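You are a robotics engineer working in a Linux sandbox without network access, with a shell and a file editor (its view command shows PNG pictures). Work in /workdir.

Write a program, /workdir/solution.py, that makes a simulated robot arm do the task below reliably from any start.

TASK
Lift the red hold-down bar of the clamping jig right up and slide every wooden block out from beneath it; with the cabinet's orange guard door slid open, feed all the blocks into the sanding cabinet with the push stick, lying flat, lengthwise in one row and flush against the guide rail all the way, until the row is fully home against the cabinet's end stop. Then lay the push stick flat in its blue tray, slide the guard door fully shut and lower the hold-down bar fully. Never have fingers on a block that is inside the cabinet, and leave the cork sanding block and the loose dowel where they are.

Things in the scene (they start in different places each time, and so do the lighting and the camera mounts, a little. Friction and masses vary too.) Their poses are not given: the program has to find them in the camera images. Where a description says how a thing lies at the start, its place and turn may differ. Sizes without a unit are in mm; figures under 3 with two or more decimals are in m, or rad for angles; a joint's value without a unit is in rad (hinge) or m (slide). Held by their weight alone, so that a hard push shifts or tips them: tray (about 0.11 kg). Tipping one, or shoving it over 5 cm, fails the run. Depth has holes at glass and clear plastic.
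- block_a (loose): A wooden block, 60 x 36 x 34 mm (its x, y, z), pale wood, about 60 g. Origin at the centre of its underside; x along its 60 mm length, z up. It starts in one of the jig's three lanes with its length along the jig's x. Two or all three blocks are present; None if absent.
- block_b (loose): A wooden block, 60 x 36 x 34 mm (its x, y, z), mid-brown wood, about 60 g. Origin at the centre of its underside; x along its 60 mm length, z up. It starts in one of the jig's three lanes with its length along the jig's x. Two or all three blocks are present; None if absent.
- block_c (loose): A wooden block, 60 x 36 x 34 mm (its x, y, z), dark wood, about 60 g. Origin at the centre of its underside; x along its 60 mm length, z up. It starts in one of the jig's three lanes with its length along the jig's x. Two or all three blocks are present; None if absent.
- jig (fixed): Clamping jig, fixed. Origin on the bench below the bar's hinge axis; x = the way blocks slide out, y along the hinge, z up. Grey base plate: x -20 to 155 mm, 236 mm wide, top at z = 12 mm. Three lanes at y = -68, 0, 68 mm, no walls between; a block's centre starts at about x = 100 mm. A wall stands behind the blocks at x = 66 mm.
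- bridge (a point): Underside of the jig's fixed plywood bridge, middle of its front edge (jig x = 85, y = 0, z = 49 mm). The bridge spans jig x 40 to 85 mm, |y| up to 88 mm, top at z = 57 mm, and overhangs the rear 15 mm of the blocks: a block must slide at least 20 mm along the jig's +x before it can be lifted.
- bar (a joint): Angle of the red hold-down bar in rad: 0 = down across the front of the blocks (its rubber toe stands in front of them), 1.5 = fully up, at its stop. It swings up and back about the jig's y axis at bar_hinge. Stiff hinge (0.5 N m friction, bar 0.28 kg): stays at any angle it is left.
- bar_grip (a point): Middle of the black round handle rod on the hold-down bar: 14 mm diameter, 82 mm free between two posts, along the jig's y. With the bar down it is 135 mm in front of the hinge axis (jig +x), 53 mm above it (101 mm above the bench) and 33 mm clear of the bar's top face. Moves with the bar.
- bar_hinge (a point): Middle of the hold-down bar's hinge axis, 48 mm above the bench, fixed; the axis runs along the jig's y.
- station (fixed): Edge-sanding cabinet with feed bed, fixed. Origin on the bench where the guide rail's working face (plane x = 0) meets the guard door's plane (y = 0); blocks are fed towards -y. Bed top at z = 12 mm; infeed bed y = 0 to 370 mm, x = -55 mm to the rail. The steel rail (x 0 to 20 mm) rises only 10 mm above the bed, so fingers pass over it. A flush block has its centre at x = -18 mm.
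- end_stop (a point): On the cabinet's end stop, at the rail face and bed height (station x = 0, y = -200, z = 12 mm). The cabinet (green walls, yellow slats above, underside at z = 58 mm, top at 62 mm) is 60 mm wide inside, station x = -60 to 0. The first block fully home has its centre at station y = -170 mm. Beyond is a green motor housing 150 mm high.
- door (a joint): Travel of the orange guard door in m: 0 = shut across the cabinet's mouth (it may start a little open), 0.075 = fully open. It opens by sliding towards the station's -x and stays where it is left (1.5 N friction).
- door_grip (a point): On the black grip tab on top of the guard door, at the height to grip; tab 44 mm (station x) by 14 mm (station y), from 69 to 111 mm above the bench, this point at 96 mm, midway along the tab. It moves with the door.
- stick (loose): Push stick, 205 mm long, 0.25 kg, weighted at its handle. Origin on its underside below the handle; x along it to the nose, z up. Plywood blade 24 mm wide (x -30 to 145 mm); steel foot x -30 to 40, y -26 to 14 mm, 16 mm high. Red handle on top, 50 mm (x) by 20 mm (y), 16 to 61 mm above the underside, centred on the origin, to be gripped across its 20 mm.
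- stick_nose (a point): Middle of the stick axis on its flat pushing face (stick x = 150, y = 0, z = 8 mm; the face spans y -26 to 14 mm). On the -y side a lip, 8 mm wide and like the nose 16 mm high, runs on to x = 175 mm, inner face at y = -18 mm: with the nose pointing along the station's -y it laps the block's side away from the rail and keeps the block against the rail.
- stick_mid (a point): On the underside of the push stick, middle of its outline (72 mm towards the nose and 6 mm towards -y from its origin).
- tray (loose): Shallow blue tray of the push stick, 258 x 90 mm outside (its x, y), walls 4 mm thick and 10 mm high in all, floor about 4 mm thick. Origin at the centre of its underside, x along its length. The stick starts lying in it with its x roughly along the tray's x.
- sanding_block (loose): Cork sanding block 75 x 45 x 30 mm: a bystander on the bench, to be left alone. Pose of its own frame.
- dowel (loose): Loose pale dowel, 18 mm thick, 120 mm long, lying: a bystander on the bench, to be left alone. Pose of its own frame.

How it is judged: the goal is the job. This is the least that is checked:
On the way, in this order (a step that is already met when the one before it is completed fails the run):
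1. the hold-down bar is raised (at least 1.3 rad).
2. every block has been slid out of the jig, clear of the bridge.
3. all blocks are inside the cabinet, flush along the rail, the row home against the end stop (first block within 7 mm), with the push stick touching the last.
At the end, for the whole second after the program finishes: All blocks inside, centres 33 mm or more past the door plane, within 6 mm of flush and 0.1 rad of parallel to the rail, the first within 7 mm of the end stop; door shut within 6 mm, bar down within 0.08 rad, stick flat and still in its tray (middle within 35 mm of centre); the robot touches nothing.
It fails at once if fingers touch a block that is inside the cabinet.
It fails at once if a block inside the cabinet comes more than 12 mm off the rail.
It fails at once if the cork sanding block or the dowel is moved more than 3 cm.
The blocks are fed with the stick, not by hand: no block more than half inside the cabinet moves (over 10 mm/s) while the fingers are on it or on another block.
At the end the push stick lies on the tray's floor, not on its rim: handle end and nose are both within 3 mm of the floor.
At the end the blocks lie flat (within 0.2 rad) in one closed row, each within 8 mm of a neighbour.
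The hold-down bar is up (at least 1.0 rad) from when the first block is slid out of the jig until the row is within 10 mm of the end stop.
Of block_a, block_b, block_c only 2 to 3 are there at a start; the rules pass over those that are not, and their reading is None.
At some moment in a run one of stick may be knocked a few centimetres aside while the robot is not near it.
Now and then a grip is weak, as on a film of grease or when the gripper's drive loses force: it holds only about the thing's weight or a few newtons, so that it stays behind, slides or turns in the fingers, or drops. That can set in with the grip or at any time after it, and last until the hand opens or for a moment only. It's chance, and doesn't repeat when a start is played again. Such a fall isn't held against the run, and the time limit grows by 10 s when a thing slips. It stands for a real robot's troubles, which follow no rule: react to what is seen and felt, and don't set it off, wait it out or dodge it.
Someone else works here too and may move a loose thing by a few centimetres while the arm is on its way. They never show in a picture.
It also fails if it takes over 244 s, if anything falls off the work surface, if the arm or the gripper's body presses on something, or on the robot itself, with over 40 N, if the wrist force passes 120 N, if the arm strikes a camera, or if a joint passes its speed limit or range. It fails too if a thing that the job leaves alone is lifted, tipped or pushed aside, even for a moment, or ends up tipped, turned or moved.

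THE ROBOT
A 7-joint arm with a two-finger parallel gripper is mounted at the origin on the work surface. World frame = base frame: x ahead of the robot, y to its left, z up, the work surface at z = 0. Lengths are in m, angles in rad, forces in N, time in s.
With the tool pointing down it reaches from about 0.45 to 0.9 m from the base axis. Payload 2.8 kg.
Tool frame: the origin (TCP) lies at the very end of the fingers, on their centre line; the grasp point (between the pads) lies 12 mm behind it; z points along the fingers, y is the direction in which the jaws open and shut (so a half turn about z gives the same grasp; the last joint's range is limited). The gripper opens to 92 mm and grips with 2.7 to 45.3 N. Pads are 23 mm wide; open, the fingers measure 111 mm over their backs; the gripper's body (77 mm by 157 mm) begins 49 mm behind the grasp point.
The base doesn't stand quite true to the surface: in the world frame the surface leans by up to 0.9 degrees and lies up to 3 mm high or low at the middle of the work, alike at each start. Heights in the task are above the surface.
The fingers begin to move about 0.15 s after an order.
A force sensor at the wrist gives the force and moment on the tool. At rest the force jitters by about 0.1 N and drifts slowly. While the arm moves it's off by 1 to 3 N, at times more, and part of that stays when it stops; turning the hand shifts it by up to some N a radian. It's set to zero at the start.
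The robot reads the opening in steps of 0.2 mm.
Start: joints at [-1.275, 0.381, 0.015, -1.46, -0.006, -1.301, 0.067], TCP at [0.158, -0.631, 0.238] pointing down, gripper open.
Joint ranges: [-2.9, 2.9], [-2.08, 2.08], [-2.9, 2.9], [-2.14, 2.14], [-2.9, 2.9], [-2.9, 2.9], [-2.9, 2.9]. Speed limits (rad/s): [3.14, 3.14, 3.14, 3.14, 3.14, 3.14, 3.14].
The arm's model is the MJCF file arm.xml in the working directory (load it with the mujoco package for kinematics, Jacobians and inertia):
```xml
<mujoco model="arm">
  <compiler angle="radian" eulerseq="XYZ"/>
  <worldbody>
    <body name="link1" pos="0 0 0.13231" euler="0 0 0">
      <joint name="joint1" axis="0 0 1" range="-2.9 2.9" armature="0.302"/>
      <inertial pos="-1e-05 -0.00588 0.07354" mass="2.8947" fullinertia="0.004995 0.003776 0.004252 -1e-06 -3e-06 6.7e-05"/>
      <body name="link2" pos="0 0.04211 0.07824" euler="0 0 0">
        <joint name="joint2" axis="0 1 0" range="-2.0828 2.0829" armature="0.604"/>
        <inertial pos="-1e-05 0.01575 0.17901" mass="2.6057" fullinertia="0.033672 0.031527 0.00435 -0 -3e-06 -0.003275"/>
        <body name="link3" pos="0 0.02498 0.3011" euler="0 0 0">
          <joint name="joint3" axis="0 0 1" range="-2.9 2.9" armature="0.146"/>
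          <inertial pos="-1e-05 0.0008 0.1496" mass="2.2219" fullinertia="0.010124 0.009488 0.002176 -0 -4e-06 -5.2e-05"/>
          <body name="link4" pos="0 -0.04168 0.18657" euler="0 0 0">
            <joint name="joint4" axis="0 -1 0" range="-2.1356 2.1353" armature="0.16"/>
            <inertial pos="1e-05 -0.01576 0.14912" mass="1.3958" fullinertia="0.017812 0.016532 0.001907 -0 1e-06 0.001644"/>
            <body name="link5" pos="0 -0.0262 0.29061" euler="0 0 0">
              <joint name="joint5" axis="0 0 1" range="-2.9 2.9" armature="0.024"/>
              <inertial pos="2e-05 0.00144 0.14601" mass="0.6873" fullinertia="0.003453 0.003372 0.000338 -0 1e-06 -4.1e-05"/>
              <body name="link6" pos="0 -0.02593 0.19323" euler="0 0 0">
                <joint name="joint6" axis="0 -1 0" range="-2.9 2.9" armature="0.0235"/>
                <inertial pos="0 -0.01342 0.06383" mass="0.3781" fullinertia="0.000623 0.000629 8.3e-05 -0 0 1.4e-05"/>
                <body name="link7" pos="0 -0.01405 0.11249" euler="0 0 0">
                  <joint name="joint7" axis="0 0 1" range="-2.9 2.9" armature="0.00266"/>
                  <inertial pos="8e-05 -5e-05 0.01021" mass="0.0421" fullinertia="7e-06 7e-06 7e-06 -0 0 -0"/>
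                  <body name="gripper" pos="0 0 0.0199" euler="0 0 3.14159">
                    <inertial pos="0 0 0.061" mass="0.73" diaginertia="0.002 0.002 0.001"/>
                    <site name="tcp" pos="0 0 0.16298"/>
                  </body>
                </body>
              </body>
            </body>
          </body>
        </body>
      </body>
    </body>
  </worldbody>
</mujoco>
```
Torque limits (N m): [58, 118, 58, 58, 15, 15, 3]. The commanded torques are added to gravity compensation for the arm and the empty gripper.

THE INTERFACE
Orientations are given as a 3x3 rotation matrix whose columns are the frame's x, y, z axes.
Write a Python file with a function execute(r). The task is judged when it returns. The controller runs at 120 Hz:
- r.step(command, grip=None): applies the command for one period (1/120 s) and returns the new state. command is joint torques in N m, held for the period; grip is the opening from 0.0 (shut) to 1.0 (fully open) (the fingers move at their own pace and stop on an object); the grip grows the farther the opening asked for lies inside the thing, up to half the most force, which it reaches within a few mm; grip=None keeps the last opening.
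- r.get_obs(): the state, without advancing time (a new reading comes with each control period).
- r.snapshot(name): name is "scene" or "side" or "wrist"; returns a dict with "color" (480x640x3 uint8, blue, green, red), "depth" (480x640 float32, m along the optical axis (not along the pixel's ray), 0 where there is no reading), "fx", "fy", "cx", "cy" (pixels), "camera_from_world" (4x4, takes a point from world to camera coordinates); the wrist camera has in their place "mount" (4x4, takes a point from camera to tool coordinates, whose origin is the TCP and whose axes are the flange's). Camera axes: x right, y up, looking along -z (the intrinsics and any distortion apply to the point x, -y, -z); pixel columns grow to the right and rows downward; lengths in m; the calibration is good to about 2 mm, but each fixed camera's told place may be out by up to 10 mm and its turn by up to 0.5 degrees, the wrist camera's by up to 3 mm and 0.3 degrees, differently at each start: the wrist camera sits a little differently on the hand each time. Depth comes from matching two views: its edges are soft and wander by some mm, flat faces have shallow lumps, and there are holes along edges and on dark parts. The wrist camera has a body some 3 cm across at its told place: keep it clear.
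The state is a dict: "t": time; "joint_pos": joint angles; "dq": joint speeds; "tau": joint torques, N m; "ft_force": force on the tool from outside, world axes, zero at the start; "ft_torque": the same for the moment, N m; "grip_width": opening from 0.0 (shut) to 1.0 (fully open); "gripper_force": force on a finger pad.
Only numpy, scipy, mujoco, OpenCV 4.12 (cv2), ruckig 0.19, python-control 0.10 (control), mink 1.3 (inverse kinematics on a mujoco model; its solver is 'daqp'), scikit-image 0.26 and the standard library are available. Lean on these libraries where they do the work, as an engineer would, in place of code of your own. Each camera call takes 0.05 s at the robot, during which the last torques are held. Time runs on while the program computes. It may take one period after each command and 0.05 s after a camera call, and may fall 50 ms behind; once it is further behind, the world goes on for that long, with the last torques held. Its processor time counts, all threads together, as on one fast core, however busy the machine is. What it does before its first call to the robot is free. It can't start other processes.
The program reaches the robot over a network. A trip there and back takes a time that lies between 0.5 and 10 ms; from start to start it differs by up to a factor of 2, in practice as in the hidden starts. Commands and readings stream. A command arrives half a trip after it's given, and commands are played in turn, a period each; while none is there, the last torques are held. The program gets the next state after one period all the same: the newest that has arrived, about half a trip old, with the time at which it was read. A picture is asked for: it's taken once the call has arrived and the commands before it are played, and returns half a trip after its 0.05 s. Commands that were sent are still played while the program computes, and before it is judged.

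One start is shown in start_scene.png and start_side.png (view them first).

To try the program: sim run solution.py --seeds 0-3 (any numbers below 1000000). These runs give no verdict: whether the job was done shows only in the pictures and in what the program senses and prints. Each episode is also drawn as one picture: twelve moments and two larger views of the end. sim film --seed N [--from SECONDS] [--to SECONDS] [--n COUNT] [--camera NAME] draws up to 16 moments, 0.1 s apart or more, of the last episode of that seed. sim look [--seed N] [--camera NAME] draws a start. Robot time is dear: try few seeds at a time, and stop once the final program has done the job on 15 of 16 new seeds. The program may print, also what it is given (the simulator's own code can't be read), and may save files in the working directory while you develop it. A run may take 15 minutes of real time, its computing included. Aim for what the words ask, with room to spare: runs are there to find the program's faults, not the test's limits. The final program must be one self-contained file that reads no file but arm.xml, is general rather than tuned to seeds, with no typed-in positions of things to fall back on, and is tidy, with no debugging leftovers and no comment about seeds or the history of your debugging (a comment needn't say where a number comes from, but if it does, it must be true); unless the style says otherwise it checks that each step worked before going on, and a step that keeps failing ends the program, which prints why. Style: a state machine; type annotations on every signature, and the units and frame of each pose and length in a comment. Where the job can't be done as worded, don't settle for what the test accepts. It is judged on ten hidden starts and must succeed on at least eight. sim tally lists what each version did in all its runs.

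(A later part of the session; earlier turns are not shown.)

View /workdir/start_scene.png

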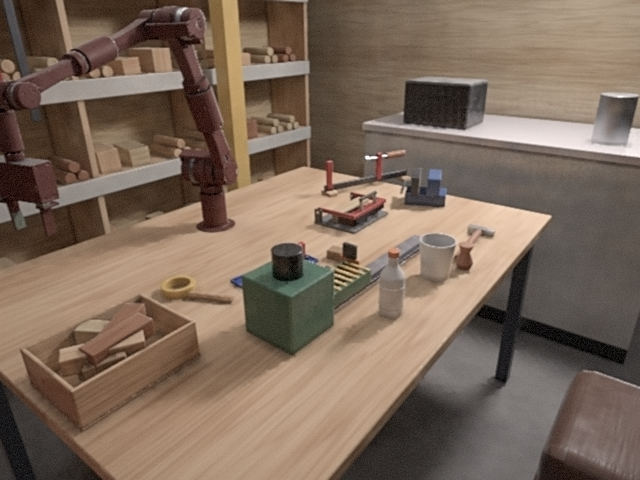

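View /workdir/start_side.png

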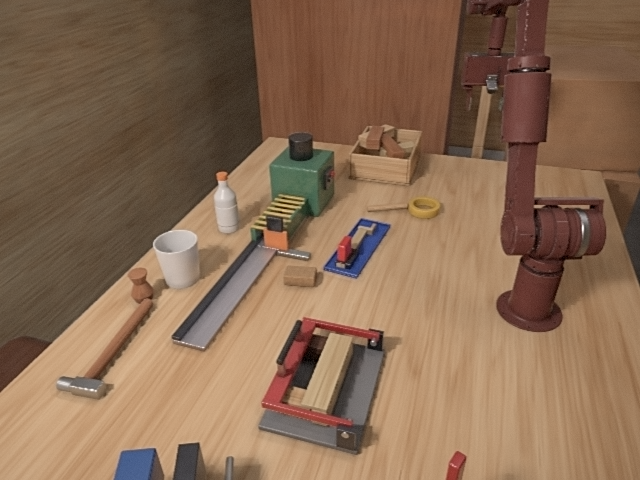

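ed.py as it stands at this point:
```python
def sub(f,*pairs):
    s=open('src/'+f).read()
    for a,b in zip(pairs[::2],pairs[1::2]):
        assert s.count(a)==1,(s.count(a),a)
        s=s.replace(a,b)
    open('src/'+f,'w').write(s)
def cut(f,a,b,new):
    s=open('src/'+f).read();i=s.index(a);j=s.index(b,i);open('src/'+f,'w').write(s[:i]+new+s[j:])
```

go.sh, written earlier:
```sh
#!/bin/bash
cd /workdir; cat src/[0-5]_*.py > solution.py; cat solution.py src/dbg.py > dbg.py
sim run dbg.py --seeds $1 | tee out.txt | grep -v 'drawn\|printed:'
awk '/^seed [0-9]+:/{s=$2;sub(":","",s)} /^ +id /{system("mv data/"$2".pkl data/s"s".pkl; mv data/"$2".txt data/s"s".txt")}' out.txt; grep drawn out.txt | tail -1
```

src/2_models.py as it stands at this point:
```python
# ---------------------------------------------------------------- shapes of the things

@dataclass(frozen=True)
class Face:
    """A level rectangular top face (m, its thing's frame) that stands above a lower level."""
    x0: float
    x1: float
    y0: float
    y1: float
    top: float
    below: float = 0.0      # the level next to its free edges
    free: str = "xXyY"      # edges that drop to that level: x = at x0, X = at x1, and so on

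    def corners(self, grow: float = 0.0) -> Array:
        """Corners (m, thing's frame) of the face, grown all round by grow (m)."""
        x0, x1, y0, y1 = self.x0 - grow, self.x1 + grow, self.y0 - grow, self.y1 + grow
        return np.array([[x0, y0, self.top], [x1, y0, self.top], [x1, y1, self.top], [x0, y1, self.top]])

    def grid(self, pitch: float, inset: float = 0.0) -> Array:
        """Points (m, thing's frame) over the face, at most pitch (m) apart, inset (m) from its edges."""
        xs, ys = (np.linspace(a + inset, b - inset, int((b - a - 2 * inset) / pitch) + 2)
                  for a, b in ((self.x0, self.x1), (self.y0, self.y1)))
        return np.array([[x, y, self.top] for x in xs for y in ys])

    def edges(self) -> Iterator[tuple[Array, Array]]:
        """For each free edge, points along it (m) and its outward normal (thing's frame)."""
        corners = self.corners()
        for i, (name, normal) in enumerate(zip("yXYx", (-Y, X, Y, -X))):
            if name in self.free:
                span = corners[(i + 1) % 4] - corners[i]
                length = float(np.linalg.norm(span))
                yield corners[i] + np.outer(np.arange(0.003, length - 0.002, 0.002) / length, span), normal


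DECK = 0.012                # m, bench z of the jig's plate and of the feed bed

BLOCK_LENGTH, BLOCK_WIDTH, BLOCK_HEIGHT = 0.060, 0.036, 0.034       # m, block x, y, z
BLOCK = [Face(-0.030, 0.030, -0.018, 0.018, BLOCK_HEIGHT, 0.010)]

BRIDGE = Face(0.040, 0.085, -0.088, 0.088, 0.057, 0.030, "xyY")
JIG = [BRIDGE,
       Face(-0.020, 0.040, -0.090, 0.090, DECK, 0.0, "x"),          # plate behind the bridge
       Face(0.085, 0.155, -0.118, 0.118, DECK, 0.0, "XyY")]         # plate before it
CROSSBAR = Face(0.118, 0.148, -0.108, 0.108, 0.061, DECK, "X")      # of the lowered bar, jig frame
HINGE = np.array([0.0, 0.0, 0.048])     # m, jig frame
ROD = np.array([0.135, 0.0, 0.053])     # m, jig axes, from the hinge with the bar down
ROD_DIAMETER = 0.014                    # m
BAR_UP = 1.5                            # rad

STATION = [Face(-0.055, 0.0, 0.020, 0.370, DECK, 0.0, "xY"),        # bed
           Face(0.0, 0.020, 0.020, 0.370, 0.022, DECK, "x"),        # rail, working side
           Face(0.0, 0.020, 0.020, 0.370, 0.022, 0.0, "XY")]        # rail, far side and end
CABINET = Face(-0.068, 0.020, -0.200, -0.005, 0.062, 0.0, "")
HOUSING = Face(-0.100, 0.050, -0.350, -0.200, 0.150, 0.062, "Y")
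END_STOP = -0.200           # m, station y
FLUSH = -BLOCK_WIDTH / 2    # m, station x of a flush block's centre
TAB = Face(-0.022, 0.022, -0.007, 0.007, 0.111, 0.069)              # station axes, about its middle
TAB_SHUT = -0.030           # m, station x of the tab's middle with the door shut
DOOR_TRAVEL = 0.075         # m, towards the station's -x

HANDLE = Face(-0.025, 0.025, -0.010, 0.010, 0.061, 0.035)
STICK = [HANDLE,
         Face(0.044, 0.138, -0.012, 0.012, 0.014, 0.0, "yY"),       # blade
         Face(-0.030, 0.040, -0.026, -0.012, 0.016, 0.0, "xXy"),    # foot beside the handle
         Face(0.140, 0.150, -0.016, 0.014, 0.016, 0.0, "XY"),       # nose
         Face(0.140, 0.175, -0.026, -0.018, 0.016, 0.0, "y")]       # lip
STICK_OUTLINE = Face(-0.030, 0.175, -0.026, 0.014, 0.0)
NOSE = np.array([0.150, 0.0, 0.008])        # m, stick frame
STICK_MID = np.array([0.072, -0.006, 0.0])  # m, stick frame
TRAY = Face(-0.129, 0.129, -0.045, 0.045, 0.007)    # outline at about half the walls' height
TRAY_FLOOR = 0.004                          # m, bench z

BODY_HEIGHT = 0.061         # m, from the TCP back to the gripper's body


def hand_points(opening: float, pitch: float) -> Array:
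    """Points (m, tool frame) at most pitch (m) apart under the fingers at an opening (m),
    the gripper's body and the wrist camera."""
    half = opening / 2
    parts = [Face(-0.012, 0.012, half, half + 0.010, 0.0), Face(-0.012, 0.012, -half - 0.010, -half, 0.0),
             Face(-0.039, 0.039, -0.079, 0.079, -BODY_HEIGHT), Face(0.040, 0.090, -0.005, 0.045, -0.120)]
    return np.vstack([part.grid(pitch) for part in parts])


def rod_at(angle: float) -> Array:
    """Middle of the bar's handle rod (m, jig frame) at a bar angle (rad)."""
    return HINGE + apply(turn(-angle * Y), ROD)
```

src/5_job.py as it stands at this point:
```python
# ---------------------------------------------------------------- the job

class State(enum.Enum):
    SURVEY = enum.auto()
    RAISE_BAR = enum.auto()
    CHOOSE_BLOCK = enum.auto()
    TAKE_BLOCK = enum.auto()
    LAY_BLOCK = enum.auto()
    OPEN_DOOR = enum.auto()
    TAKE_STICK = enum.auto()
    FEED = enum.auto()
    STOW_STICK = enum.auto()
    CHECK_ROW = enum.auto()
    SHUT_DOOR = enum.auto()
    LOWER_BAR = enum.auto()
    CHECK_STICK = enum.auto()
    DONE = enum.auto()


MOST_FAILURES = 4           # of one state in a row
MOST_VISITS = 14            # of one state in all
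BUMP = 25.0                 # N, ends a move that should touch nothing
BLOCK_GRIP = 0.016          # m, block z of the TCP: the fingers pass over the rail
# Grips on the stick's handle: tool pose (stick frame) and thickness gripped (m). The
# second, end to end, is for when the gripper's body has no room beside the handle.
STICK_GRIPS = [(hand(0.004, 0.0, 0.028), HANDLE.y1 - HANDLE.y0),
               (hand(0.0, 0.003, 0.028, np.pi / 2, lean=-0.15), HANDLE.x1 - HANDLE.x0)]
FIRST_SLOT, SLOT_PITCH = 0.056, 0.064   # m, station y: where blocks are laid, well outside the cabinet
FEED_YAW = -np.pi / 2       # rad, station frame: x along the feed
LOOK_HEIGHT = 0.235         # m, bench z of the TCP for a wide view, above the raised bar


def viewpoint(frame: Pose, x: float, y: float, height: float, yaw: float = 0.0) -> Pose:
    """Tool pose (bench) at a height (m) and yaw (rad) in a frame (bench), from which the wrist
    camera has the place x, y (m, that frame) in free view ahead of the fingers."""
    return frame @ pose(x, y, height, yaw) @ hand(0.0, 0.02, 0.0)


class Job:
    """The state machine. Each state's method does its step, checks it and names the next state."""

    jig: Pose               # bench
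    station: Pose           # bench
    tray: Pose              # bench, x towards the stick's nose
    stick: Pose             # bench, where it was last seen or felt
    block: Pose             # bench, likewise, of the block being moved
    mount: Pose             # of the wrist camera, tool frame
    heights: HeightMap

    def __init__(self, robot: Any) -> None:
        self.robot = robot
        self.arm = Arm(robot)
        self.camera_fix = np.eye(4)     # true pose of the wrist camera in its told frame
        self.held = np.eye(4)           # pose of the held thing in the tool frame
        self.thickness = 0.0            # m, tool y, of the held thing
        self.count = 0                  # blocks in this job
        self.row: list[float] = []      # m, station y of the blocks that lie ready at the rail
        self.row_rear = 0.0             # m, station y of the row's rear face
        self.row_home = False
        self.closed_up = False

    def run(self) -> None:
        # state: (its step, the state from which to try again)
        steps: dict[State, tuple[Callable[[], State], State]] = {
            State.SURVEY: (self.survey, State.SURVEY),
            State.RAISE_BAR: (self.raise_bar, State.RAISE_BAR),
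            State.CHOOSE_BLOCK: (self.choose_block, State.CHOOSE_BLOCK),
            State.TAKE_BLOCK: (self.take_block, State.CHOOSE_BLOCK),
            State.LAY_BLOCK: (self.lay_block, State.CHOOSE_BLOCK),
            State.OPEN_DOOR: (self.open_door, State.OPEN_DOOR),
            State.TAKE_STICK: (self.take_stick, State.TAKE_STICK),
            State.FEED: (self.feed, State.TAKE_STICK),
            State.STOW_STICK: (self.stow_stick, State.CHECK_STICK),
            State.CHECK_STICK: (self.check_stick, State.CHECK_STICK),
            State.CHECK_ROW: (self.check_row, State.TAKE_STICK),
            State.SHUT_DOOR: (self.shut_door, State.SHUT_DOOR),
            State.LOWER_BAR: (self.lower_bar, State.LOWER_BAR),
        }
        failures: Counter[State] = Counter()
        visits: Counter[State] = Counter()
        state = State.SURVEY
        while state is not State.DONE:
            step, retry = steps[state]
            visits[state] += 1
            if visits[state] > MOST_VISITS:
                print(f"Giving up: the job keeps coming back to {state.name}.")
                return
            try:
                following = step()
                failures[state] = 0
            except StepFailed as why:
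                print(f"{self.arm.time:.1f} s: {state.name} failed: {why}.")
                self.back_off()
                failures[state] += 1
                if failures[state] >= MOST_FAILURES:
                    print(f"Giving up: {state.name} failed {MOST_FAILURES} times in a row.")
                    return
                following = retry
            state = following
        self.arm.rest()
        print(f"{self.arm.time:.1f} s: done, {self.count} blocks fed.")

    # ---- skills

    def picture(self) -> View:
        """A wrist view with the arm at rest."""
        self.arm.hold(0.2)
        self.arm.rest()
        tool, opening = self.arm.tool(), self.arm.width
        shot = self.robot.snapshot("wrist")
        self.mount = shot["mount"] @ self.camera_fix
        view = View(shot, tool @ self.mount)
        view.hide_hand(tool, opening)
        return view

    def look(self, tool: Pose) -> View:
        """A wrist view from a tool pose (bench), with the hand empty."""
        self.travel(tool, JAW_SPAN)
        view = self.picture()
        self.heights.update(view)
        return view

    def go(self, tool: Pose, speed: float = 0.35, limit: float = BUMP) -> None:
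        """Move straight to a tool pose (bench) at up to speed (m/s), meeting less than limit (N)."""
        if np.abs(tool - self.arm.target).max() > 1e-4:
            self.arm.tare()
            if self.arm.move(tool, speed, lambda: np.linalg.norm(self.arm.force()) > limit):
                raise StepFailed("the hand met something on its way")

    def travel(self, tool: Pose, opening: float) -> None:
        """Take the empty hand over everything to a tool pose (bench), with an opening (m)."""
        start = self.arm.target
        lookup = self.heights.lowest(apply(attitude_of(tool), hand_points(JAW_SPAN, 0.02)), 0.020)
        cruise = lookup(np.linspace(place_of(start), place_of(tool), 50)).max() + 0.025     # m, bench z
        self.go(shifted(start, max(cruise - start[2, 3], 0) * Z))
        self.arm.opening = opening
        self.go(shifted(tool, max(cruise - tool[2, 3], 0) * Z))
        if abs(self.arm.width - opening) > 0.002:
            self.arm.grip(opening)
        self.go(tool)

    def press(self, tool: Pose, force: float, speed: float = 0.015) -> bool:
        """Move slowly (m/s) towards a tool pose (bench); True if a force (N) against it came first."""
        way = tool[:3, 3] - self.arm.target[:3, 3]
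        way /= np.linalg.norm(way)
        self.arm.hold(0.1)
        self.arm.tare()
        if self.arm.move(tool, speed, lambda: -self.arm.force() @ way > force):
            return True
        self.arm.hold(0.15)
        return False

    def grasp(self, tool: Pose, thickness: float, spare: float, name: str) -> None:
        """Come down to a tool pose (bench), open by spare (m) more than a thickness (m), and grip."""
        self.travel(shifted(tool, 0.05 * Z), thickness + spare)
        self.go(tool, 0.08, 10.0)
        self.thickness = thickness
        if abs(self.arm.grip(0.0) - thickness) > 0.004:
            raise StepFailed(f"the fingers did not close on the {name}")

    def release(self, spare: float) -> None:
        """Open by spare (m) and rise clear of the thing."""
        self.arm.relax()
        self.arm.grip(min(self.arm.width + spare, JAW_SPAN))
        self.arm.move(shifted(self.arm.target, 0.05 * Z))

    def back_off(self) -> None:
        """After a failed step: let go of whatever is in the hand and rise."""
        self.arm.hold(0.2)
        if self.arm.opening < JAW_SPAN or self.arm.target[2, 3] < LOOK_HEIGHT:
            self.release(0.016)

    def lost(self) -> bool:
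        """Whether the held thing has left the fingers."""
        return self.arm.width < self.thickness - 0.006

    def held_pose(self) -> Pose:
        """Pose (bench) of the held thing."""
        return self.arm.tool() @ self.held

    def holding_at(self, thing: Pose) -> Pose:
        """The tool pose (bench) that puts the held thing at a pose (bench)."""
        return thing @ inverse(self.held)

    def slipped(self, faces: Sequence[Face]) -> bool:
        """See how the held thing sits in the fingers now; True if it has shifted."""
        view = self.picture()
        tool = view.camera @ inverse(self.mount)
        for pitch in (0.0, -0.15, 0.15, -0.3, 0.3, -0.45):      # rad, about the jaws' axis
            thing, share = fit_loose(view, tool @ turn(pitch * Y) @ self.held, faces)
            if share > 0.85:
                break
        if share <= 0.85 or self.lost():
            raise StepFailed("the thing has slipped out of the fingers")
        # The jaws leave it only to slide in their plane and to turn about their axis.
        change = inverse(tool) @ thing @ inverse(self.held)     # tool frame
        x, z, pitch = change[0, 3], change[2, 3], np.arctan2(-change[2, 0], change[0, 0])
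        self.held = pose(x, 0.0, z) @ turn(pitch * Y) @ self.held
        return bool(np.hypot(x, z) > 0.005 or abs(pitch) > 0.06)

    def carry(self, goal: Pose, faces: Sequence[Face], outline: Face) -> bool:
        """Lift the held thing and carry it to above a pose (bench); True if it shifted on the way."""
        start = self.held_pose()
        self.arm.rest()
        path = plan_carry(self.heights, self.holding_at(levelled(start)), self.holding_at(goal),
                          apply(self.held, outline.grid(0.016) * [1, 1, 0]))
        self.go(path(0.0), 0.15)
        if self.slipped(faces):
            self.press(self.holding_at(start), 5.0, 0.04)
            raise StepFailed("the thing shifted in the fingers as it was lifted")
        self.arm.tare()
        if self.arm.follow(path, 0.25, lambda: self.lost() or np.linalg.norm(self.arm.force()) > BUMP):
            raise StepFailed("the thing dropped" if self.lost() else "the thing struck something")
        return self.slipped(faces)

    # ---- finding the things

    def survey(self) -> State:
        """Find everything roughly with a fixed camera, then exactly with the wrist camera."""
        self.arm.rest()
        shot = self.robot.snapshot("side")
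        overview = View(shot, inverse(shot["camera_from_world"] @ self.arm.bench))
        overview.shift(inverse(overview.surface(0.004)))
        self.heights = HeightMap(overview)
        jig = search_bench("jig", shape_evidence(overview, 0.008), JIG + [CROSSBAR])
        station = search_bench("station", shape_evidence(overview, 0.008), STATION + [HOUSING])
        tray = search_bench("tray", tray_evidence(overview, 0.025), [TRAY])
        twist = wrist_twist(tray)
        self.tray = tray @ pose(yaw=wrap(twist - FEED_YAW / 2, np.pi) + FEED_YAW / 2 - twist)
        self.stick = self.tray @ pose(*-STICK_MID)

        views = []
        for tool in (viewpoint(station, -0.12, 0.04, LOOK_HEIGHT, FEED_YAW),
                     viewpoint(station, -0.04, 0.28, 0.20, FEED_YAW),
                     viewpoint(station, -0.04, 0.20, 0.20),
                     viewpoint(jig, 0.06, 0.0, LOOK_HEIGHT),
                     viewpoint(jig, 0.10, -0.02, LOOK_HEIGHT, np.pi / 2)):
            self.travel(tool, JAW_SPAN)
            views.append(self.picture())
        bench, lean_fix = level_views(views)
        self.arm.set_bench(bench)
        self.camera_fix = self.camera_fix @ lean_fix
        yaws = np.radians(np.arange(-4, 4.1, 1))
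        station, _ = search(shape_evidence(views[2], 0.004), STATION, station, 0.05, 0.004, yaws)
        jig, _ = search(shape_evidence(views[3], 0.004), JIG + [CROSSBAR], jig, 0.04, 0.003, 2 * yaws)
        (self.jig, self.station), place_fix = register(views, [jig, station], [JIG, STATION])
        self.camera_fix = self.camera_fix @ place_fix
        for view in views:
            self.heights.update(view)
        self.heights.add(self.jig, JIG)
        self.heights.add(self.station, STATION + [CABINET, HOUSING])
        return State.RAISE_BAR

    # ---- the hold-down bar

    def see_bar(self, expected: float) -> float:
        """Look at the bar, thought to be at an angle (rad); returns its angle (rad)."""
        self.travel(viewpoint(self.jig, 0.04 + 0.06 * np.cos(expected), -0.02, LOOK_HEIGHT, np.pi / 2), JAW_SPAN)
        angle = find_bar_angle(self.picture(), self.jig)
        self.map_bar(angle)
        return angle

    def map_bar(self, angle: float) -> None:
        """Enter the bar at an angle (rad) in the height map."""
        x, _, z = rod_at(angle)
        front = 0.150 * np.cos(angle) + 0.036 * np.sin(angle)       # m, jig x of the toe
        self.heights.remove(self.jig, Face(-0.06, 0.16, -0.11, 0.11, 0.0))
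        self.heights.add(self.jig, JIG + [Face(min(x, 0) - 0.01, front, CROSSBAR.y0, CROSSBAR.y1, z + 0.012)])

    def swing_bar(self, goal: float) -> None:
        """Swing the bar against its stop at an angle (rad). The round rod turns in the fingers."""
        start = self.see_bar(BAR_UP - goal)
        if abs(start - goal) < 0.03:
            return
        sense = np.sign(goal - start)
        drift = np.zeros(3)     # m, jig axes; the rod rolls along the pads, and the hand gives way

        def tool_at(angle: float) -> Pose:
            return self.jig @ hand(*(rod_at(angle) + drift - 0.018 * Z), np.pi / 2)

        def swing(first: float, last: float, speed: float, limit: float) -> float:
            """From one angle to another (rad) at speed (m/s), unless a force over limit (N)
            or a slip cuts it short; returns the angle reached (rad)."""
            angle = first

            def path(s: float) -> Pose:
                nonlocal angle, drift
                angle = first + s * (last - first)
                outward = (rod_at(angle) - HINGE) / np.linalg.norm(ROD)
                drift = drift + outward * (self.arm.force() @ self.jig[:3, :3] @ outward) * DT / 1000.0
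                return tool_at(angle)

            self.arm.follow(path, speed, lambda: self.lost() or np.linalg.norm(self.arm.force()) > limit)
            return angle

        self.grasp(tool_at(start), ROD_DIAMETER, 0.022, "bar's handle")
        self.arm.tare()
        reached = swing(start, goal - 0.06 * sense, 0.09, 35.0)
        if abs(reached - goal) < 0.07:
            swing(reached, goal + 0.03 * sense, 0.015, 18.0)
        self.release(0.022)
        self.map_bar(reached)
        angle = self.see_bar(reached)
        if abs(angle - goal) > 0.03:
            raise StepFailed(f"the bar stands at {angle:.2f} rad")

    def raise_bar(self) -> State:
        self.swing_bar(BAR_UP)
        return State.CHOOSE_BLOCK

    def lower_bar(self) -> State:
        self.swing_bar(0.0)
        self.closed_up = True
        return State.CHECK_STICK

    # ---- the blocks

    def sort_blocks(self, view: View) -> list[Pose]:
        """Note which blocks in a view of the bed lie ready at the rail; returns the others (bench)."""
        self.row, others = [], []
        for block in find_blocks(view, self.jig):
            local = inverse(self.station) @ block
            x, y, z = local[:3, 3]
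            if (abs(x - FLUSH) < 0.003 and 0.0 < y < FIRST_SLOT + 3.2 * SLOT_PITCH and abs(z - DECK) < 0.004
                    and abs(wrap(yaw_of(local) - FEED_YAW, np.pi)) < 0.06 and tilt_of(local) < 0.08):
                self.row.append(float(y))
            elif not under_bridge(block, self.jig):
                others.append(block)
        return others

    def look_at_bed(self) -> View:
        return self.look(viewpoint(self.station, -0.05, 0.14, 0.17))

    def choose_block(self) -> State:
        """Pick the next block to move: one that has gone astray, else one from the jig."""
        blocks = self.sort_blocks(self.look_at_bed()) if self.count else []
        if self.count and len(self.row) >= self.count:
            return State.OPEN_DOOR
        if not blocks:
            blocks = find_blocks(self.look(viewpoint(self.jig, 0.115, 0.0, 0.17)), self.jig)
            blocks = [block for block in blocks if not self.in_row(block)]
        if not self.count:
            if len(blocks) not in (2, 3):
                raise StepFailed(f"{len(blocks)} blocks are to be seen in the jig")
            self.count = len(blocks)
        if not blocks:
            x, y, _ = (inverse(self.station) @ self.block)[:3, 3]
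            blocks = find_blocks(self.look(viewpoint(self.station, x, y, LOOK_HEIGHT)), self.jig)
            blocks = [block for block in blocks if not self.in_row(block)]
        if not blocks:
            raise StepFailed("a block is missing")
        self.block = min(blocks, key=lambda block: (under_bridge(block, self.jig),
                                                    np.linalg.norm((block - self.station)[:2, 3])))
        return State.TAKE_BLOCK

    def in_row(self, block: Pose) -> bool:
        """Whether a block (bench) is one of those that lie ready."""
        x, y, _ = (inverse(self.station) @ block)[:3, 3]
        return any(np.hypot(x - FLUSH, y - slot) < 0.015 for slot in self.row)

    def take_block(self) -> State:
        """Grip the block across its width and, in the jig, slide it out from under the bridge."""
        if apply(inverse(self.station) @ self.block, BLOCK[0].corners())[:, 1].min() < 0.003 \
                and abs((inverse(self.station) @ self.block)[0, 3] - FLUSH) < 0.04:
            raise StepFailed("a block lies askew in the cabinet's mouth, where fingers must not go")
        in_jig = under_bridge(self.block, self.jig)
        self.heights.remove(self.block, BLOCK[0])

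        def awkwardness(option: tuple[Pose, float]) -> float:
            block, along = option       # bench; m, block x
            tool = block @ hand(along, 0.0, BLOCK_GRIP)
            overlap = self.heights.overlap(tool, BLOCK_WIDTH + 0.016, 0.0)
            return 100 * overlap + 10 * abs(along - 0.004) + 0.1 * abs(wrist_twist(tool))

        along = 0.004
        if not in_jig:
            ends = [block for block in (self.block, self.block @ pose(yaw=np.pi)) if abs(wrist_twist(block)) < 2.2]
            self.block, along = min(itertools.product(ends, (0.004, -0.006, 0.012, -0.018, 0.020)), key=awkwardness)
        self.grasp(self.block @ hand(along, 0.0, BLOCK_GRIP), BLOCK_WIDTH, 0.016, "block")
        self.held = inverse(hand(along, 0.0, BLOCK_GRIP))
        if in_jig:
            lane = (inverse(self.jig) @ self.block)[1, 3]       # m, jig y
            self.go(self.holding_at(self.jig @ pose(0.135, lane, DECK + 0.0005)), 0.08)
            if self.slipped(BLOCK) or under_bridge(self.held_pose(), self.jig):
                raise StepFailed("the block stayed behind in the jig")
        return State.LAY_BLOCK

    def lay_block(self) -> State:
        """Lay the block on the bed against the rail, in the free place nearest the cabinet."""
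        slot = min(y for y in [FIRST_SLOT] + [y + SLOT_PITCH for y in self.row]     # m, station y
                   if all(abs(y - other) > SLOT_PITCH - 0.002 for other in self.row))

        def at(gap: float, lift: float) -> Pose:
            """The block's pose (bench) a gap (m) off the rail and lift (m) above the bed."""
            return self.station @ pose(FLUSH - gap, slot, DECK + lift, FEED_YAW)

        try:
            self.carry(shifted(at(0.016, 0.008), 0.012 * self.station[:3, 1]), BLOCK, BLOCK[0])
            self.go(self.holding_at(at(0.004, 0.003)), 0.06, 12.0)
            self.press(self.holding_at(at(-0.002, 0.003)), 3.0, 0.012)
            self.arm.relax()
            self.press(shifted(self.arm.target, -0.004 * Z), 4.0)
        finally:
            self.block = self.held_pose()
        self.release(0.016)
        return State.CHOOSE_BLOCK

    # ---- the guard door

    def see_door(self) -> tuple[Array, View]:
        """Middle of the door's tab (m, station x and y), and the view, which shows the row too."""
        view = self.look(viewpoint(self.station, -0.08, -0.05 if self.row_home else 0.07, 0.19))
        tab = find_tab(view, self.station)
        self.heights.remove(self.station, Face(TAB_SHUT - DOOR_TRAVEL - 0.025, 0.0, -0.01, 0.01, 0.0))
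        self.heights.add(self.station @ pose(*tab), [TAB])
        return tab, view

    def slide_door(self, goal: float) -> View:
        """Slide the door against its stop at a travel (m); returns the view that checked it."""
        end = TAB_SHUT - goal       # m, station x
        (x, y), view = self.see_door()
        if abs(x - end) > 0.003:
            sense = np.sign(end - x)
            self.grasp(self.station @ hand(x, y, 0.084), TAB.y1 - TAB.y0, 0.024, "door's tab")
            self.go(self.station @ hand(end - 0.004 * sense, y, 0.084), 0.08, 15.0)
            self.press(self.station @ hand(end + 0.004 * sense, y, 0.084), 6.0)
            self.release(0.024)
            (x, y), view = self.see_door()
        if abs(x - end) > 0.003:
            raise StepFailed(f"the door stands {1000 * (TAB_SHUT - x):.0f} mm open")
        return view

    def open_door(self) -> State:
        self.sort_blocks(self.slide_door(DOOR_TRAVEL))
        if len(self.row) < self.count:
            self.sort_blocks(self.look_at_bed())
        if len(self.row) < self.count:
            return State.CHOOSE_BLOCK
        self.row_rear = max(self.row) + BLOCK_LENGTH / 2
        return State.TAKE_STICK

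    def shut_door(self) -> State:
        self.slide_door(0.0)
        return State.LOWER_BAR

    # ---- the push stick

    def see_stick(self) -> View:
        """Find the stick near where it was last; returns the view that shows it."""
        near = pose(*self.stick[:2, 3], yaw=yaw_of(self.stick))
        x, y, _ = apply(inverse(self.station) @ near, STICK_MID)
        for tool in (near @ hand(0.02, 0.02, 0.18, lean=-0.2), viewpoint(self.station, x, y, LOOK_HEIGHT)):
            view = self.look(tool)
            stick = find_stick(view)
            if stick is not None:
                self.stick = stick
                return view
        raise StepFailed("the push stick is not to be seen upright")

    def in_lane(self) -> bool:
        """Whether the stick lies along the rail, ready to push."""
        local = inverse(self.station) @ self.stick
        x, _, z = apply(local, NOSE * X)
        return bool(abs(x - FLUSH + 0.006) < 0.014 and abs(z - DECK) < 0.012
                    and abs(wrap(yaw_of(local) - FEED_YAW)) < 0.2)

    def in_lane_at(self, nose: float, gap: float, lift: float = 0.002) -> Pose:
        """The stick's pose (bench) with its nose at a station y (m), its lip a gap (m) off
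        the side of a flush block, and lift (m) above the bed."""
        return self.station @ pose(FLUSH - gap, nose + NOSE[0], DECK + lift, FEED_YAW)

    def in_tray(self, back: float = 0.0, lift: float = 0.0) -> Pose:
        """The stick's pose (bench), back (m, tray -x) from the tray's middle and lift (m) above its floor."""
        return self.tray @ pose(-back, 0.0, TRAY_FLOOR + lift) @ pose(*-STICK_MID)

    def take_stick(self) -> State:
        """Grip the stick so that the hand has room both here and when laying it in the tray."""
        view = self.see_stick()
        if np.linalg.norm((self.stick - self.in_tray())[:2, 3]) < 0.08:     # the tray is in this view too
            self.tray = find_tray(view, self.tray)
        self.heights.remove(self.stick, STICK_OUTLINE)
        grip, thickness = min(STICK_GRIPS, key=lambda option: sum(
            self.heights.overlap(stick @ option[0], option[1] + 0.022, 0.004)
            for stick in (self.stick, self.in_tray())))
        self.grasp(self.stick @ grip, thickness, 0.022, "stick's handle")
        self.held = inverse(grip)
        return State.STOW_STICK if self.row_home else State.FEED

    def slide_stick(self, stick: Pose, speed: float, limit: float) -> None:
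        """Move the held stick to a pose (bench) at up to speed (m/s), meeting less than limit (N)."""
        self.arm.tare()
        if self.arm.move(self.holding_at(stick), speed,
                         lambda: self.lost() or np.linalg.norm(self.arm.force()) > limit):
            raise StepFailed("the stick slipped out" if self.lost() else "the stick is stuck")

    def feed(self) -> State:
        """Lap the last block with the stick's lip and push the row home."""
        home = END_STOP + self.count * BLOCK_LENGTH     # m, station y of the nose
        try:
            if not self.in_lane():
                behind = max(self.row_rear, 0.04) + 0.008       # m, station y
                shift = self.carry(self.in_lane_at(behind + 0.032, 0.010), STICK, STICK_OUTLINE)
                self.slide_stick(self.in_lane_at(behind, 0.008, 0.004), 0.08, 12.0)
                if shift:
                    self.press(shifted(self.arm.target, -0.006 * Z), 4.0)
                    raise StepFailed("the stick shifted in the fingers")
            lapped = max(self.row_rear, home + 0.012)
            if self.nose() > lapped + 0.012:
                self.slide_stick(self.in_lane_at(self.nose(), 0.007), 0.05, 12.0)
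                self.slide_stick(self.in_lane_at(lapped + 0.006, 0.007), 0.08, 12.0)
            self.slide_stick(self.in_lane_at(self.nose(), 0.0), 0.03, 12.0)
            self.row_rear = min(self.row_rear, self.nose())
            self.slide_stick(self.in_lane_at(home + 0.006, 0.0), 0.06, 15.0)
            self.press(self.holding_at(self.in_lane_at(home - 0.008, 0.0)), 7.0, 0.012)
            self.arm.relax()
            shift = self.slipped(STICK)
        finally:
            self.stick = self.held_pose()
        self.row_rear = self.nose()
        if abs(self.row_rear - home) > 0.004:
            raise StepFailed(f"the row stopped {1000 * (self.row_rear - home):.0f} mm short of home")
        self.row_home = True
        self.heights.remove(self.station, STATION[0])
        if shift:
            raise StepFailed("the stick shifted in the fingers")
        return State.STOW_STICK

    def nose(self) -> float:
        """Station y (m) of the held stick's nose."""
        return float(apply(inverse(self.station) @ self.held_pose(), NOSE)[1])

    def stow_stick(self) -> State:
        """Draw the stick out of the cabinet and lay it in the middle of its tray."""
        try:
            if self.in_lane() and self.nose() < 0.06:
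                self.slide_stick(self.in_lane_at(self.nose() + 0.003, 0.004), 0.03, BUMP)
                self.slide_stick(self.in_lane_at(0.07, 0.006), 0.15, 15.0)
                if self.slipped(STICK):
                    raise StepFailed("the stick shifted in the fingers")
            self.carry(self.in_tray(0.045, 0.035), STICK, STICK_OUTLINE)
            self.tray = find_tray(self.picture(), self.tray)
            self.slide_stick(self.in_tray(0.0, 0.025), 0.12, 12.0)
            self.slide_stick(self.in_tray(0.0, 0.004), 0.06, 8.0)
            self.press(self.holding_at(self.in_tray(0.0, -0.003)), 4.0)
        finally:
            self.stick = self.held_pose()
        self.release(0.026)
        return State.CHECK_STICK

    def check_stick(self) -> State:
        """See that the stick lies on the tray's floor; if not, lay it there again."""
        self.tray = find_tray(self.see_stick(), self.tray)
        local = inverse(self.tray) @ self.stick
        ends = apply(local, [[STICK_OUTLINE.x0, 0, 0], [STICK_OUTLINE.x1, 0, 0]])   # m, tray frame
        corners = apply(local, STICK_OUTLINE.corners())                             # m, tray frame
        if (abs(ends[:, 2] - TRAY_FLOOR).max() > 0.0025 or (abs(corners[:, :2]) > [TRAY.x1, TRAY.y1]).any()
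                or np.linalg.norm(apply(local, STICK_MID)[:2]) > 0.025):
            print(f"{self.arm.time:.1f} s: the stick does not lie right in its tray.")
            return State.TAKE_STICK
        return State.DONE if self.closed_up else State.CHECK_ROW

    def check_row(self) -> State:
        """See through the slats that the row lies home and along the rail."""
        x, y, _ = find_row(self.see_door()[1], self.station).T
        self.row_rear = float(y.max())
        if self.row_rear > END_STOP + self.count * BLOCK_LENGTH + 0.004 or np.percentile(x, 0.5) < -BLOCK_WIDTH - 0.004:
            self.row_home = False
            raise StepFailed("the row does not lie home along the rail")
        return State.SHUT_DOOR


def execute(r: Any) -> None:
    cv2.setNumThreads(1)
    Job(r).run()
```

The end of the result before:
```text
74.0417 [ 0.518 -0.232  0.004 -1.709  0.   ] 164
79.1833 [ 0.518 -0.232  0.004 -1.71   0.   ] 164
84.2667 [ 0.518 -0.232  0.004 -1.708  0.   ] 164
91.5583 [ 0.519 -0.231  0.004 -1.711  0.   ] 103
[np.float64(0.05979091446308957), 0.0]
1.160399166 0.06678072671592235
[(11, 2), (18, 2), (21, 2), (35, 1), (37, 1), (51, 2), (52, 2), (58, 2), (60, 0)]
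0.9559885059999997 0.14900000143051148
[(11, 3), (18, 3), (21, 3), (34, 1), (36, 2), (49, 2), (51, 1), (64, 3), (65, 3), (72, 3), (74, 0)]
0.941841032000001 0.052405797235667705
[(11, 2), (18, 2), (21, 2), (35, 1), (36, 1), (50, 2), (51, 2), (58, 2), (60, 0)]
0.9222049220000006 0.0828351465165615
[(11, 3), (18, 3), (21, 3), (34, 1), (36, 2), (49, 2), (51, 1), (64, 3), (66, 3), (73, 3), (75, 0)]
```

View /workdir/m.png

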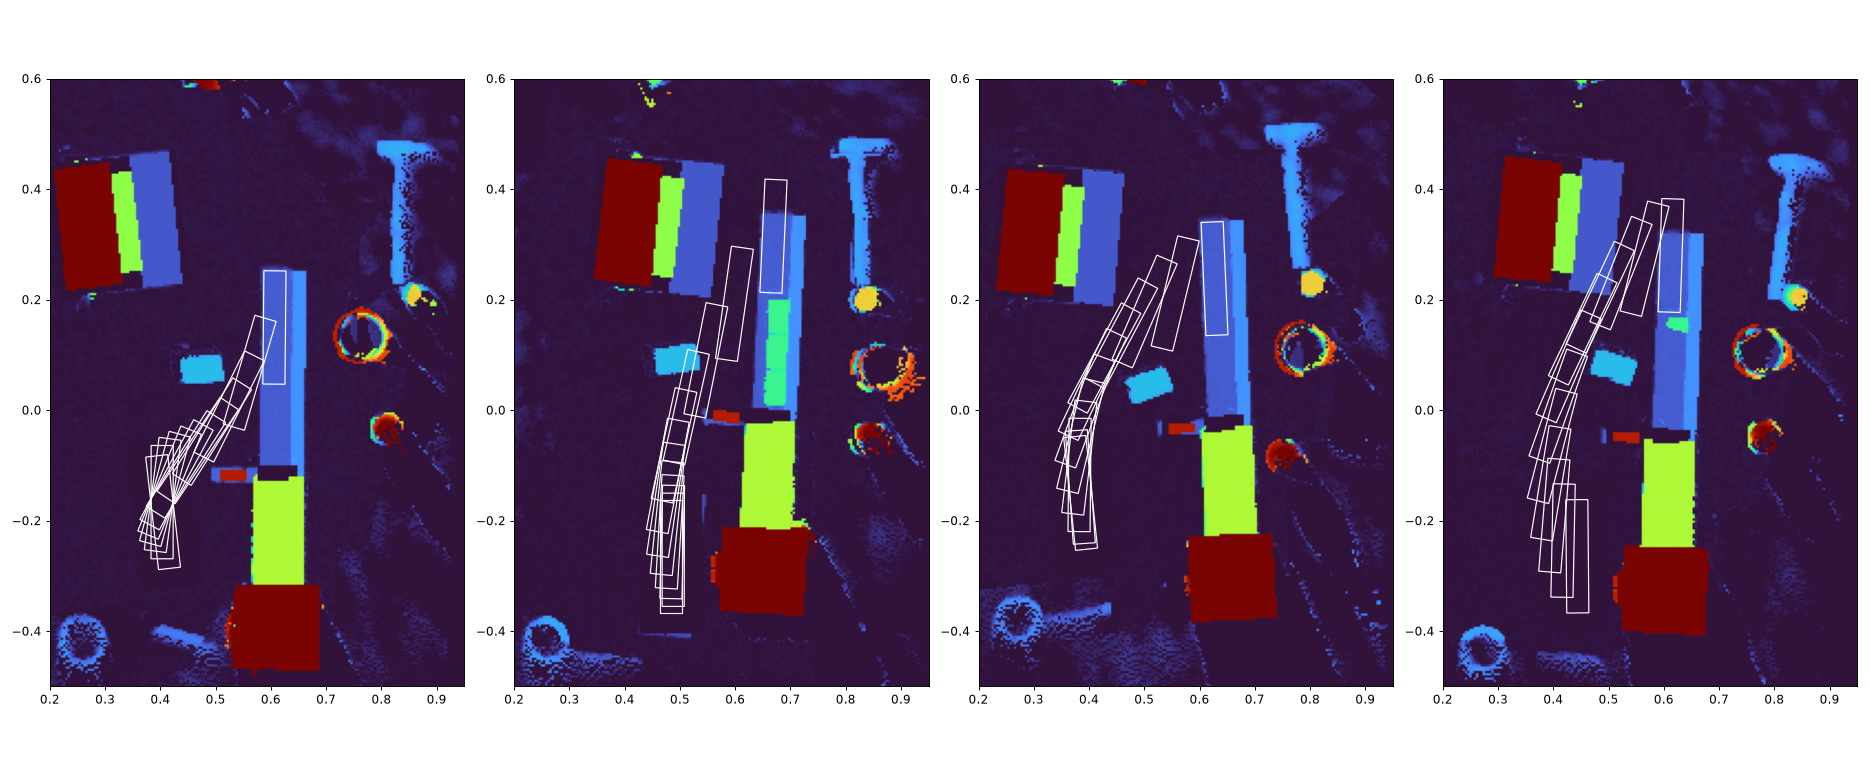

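```bash
cd /workdir; python - <<'E'
from ed import *
sub('2_models.py',"TAB_SHUT =","DOOR = Face(-0.034, 0.034, -0.004, 0.004, 0.069)                    # likewise\nTAB_SHUT =")
sub('5_job.py',"pose(*tab), [TAB])","pose(*tab), [TAB, DOOR])")
E
time ./go.sh 2,5,6,7,8,9,10,11; sed -n '/take_stick/,$p' data/s2.txt | grep -v search
```

```text
seed 2: ran (135.07 s, 2.48 s of it while the program computed)
  peaks (forces smoothed over 0.04 s; joint_speed as a share of its limit): {'wrist_N': 17.89, 'joint_speed': 0.56}; upsets: ['stick knocked at 41.0 s']
    133.6 s: done, 3 blocks fed.
    id 8ca187
seed 5: ran (115.88 s, 2.18 s of it while the program computed)
  peaks (forces smoothed over 0.04 s; joint_speed as a share of its limit): {'wrist_N': 17.97, 'joint_speed': 0.6}; upsets: ['stick knocked at 19.8 s']
    114.4 s: done, 2 blocks fed.
    id f5db26
seed 6: ran (116.26 s, 2.03 s of it while the program computed)
  peaks (forces smoothed over 0.04 s; joint_speed as a share of its limit): {'wrist_N': 19.28, 'joint_speed': 0.55}; upsets: ['stick knocked at 7.4 s']
    114.8 s: done, 2 blocks fed.
    id f27877
seed 7: ran (118.98 s, 2.06 s of it while the program computed)
  peaks (forces smoothed over 0.04 s; joint_speed as a share of its limit): {'wrist_N': 18.09, 'joint_speed': 0.64}; upsets: ['stick knocked at 11.9 s']
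    117.5 s: done, 2 blocks fed.
    id 0036fd
seed 8: ran (2.99 s, 0.64 s of it while the program computed)
  peaks (forces smoothed over 0.04 s; joint_speed as a share of its limit): {'wrist_N': 3.03, 'joint_speed': 0.21}
    0.0 s: SURVEY failed: the tray is not to be seen.
    0.4 s: SURVEY failed: the tray is not to be seen.
    0.9 s: SURVEY failed: the tray is not to be seen.
    1.3 s: SURVEY failed: the tray is not to be seen.
    Giving up: SURVEY failed 4 times in a row.
    id 6aee6a
seed 9: ran (3.18 s, 0.83 s of it while the program computed)
  peaks (forces smoothed over 0.04 s; joint_speed as a share of its limit): {'wrist_N': 3.05, 'joint_speed': 0.21}
    0.0 s: SURVEY failed: the tray is not to be seen.
    0.4 s: SURVEY failed: the tray is not to be seen.
    0.9 s: SURVEY failed: the tray is not to be seen.
    1.4 s: SURVEY failed: the tray is not to be seen.
    Giving up: SURVEY failed 4 times in a row.
    id 466aee
seed 10: ran (3.22 s, 0.88 s of it while the program computed)
  peaks (forces smoothed over 0.04 s; joint_speed as a share of its limit): {'wrist_N': 3.04, 'joint_speed': 0.21}
    0.0 s: SURVEY failed: the tray is not to be seen.
    0.5 s: SURVEY failed: the tray is not to be seen.
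    1.0 s: SURVEY failed: the tray is not to be seen.
    1.5 s: SURVEY failed: the tray is not to be seen.
    Giving up: SURVEY failed 4 times in a row.
    id 9094af
seed 11: ran (3.28 s, 0.93 s of it while the program computed)
  peaks (forces smoothed over 0.04 s; joint_speed as a share of its limit): {'wrist_N': 3.11, 'joint_speed': 0.22}
    0.0 s: SURVEY failed: the tray is not to be seen.
    0.4 s: SURVEY failed: the tray is not to be seen.
    1.0 s: SURVEY failed: the tray is not to be seen.
    1.4 s: SURVEY failed: the tray is not to be seen.
    Giving up: SURVEY failed 4 times in a row.
    id 832761
8 run
seed 11 drawn, picture: /workdir/pics/film_18_11.png
75.5 == take_stick
77.5 find_stick [ 518.  -231.8    3.6  -97.9    0. ] tray [-32.2  34.    3.6  -7.9   0. ]
77.5 find_tray [ 487.1 -278.9    0.   -96.     0. ]
81.3 grasp w 50.1 f 22.6 F[0.1 0.3 1.1]
81.3 == feed
81.3 plan_carry [ 521.2 -232.1   84.7   -7.9] [ 497.4 -110.8   84.7  -18.3] [681.6 390.4  84.7  -2.6]
82.6 slipped False [-6.4 -0.  27.9] pitch 0.0 at [-159.4 -220.5   55.8  -95.3    0. ]
89.5 slipped False [-6.6 -0.  28. ] pitch 0.0 at [-27.9 407.6  55.8 -90.1   0.4]
96.2 press True F[-0.   7.1  2.2] tool [-15.8 130.2  43.1  -0.1 171. ] held [-18.  130.4  14.4 -90.    0.4]
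96.8 slipped False [-6.4 -0.  27.9] pitch 0.0 at [-18.4 130.5  14.4 -90.    0.4]
96.8 == stow_stick
98.3 slipped False [-6.5 -0.  28. ] pitch 0.0 at [-24.1 220.1  14.  -90.    0. ]
98.4 plan_carry [676.3 202.9 149.6  -2.5] [535.5  24.5 149.6 -26.2] [ 507.6 -163.4  149.6   -6. ]
100.0 slipped False [-6.3 -0.  28. ] pitch 0.0 at [-24.  220.1 120.9 -89.9   0.1]
103.0 slipped False [-6.5 -0.  27.8] pitch 0.0 at [-176.  -152.6  121.   -93.5    0.1]
103.3 find_tray [ 486.1 -278.8    0.   -96.     0. ]
105.6 press True F[-0.2  1.   4.4] tool [-177.3 -198.1   31.7   -3.4  171.3] held [-179.6 -198.     3.2  -93.4    0. ]
107.0 == check_stick
109.7 find_stick [ 498.9 -208.3    3.7  -96.2    0. ] tray [-71.5   5.4   3.7  -0.2   0. ]
109.7 find_tray [ 487.1 -278.9    0.   -95.5    0. ]
109.7 == check_row
111.8 see_door [-104.7   -0.6]
111.8 find_row [-35.2  -1.3] [-193.1  -20.3]
111.8 == shut_door
112.1 see_door [-104.6   -0.5]
114.4 grasp w 13.9 f 22.6 F[0.1 0.6 0.8]
116.2 press True F[-6.   1.7  2.9] tool [-29.4   0.4  84.1   0.  179.5] held [-36.2   0.4  56.3 -90.    9.1]
118.9 see_door [-30.7  -0.4]
118.9 == lower_bar
121.5 see_bar 1.508
123.8 grasp w 13.7 f 22.6 F[-0.3  0.2  0.9]
130.3 see_bar 0.0
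130.3 == check_stick
133.4 find_stick [ 498.9 -207.8    3.6  -96.2    0. ] tray [-71.9   4.9   3.6  -0.7   0. ]
133.4 find_tray [ 487.2 -277.9    0.   -95.5    0. ]

real	5m11.545s
user	0m0.117s
sys	0m0.060s
```

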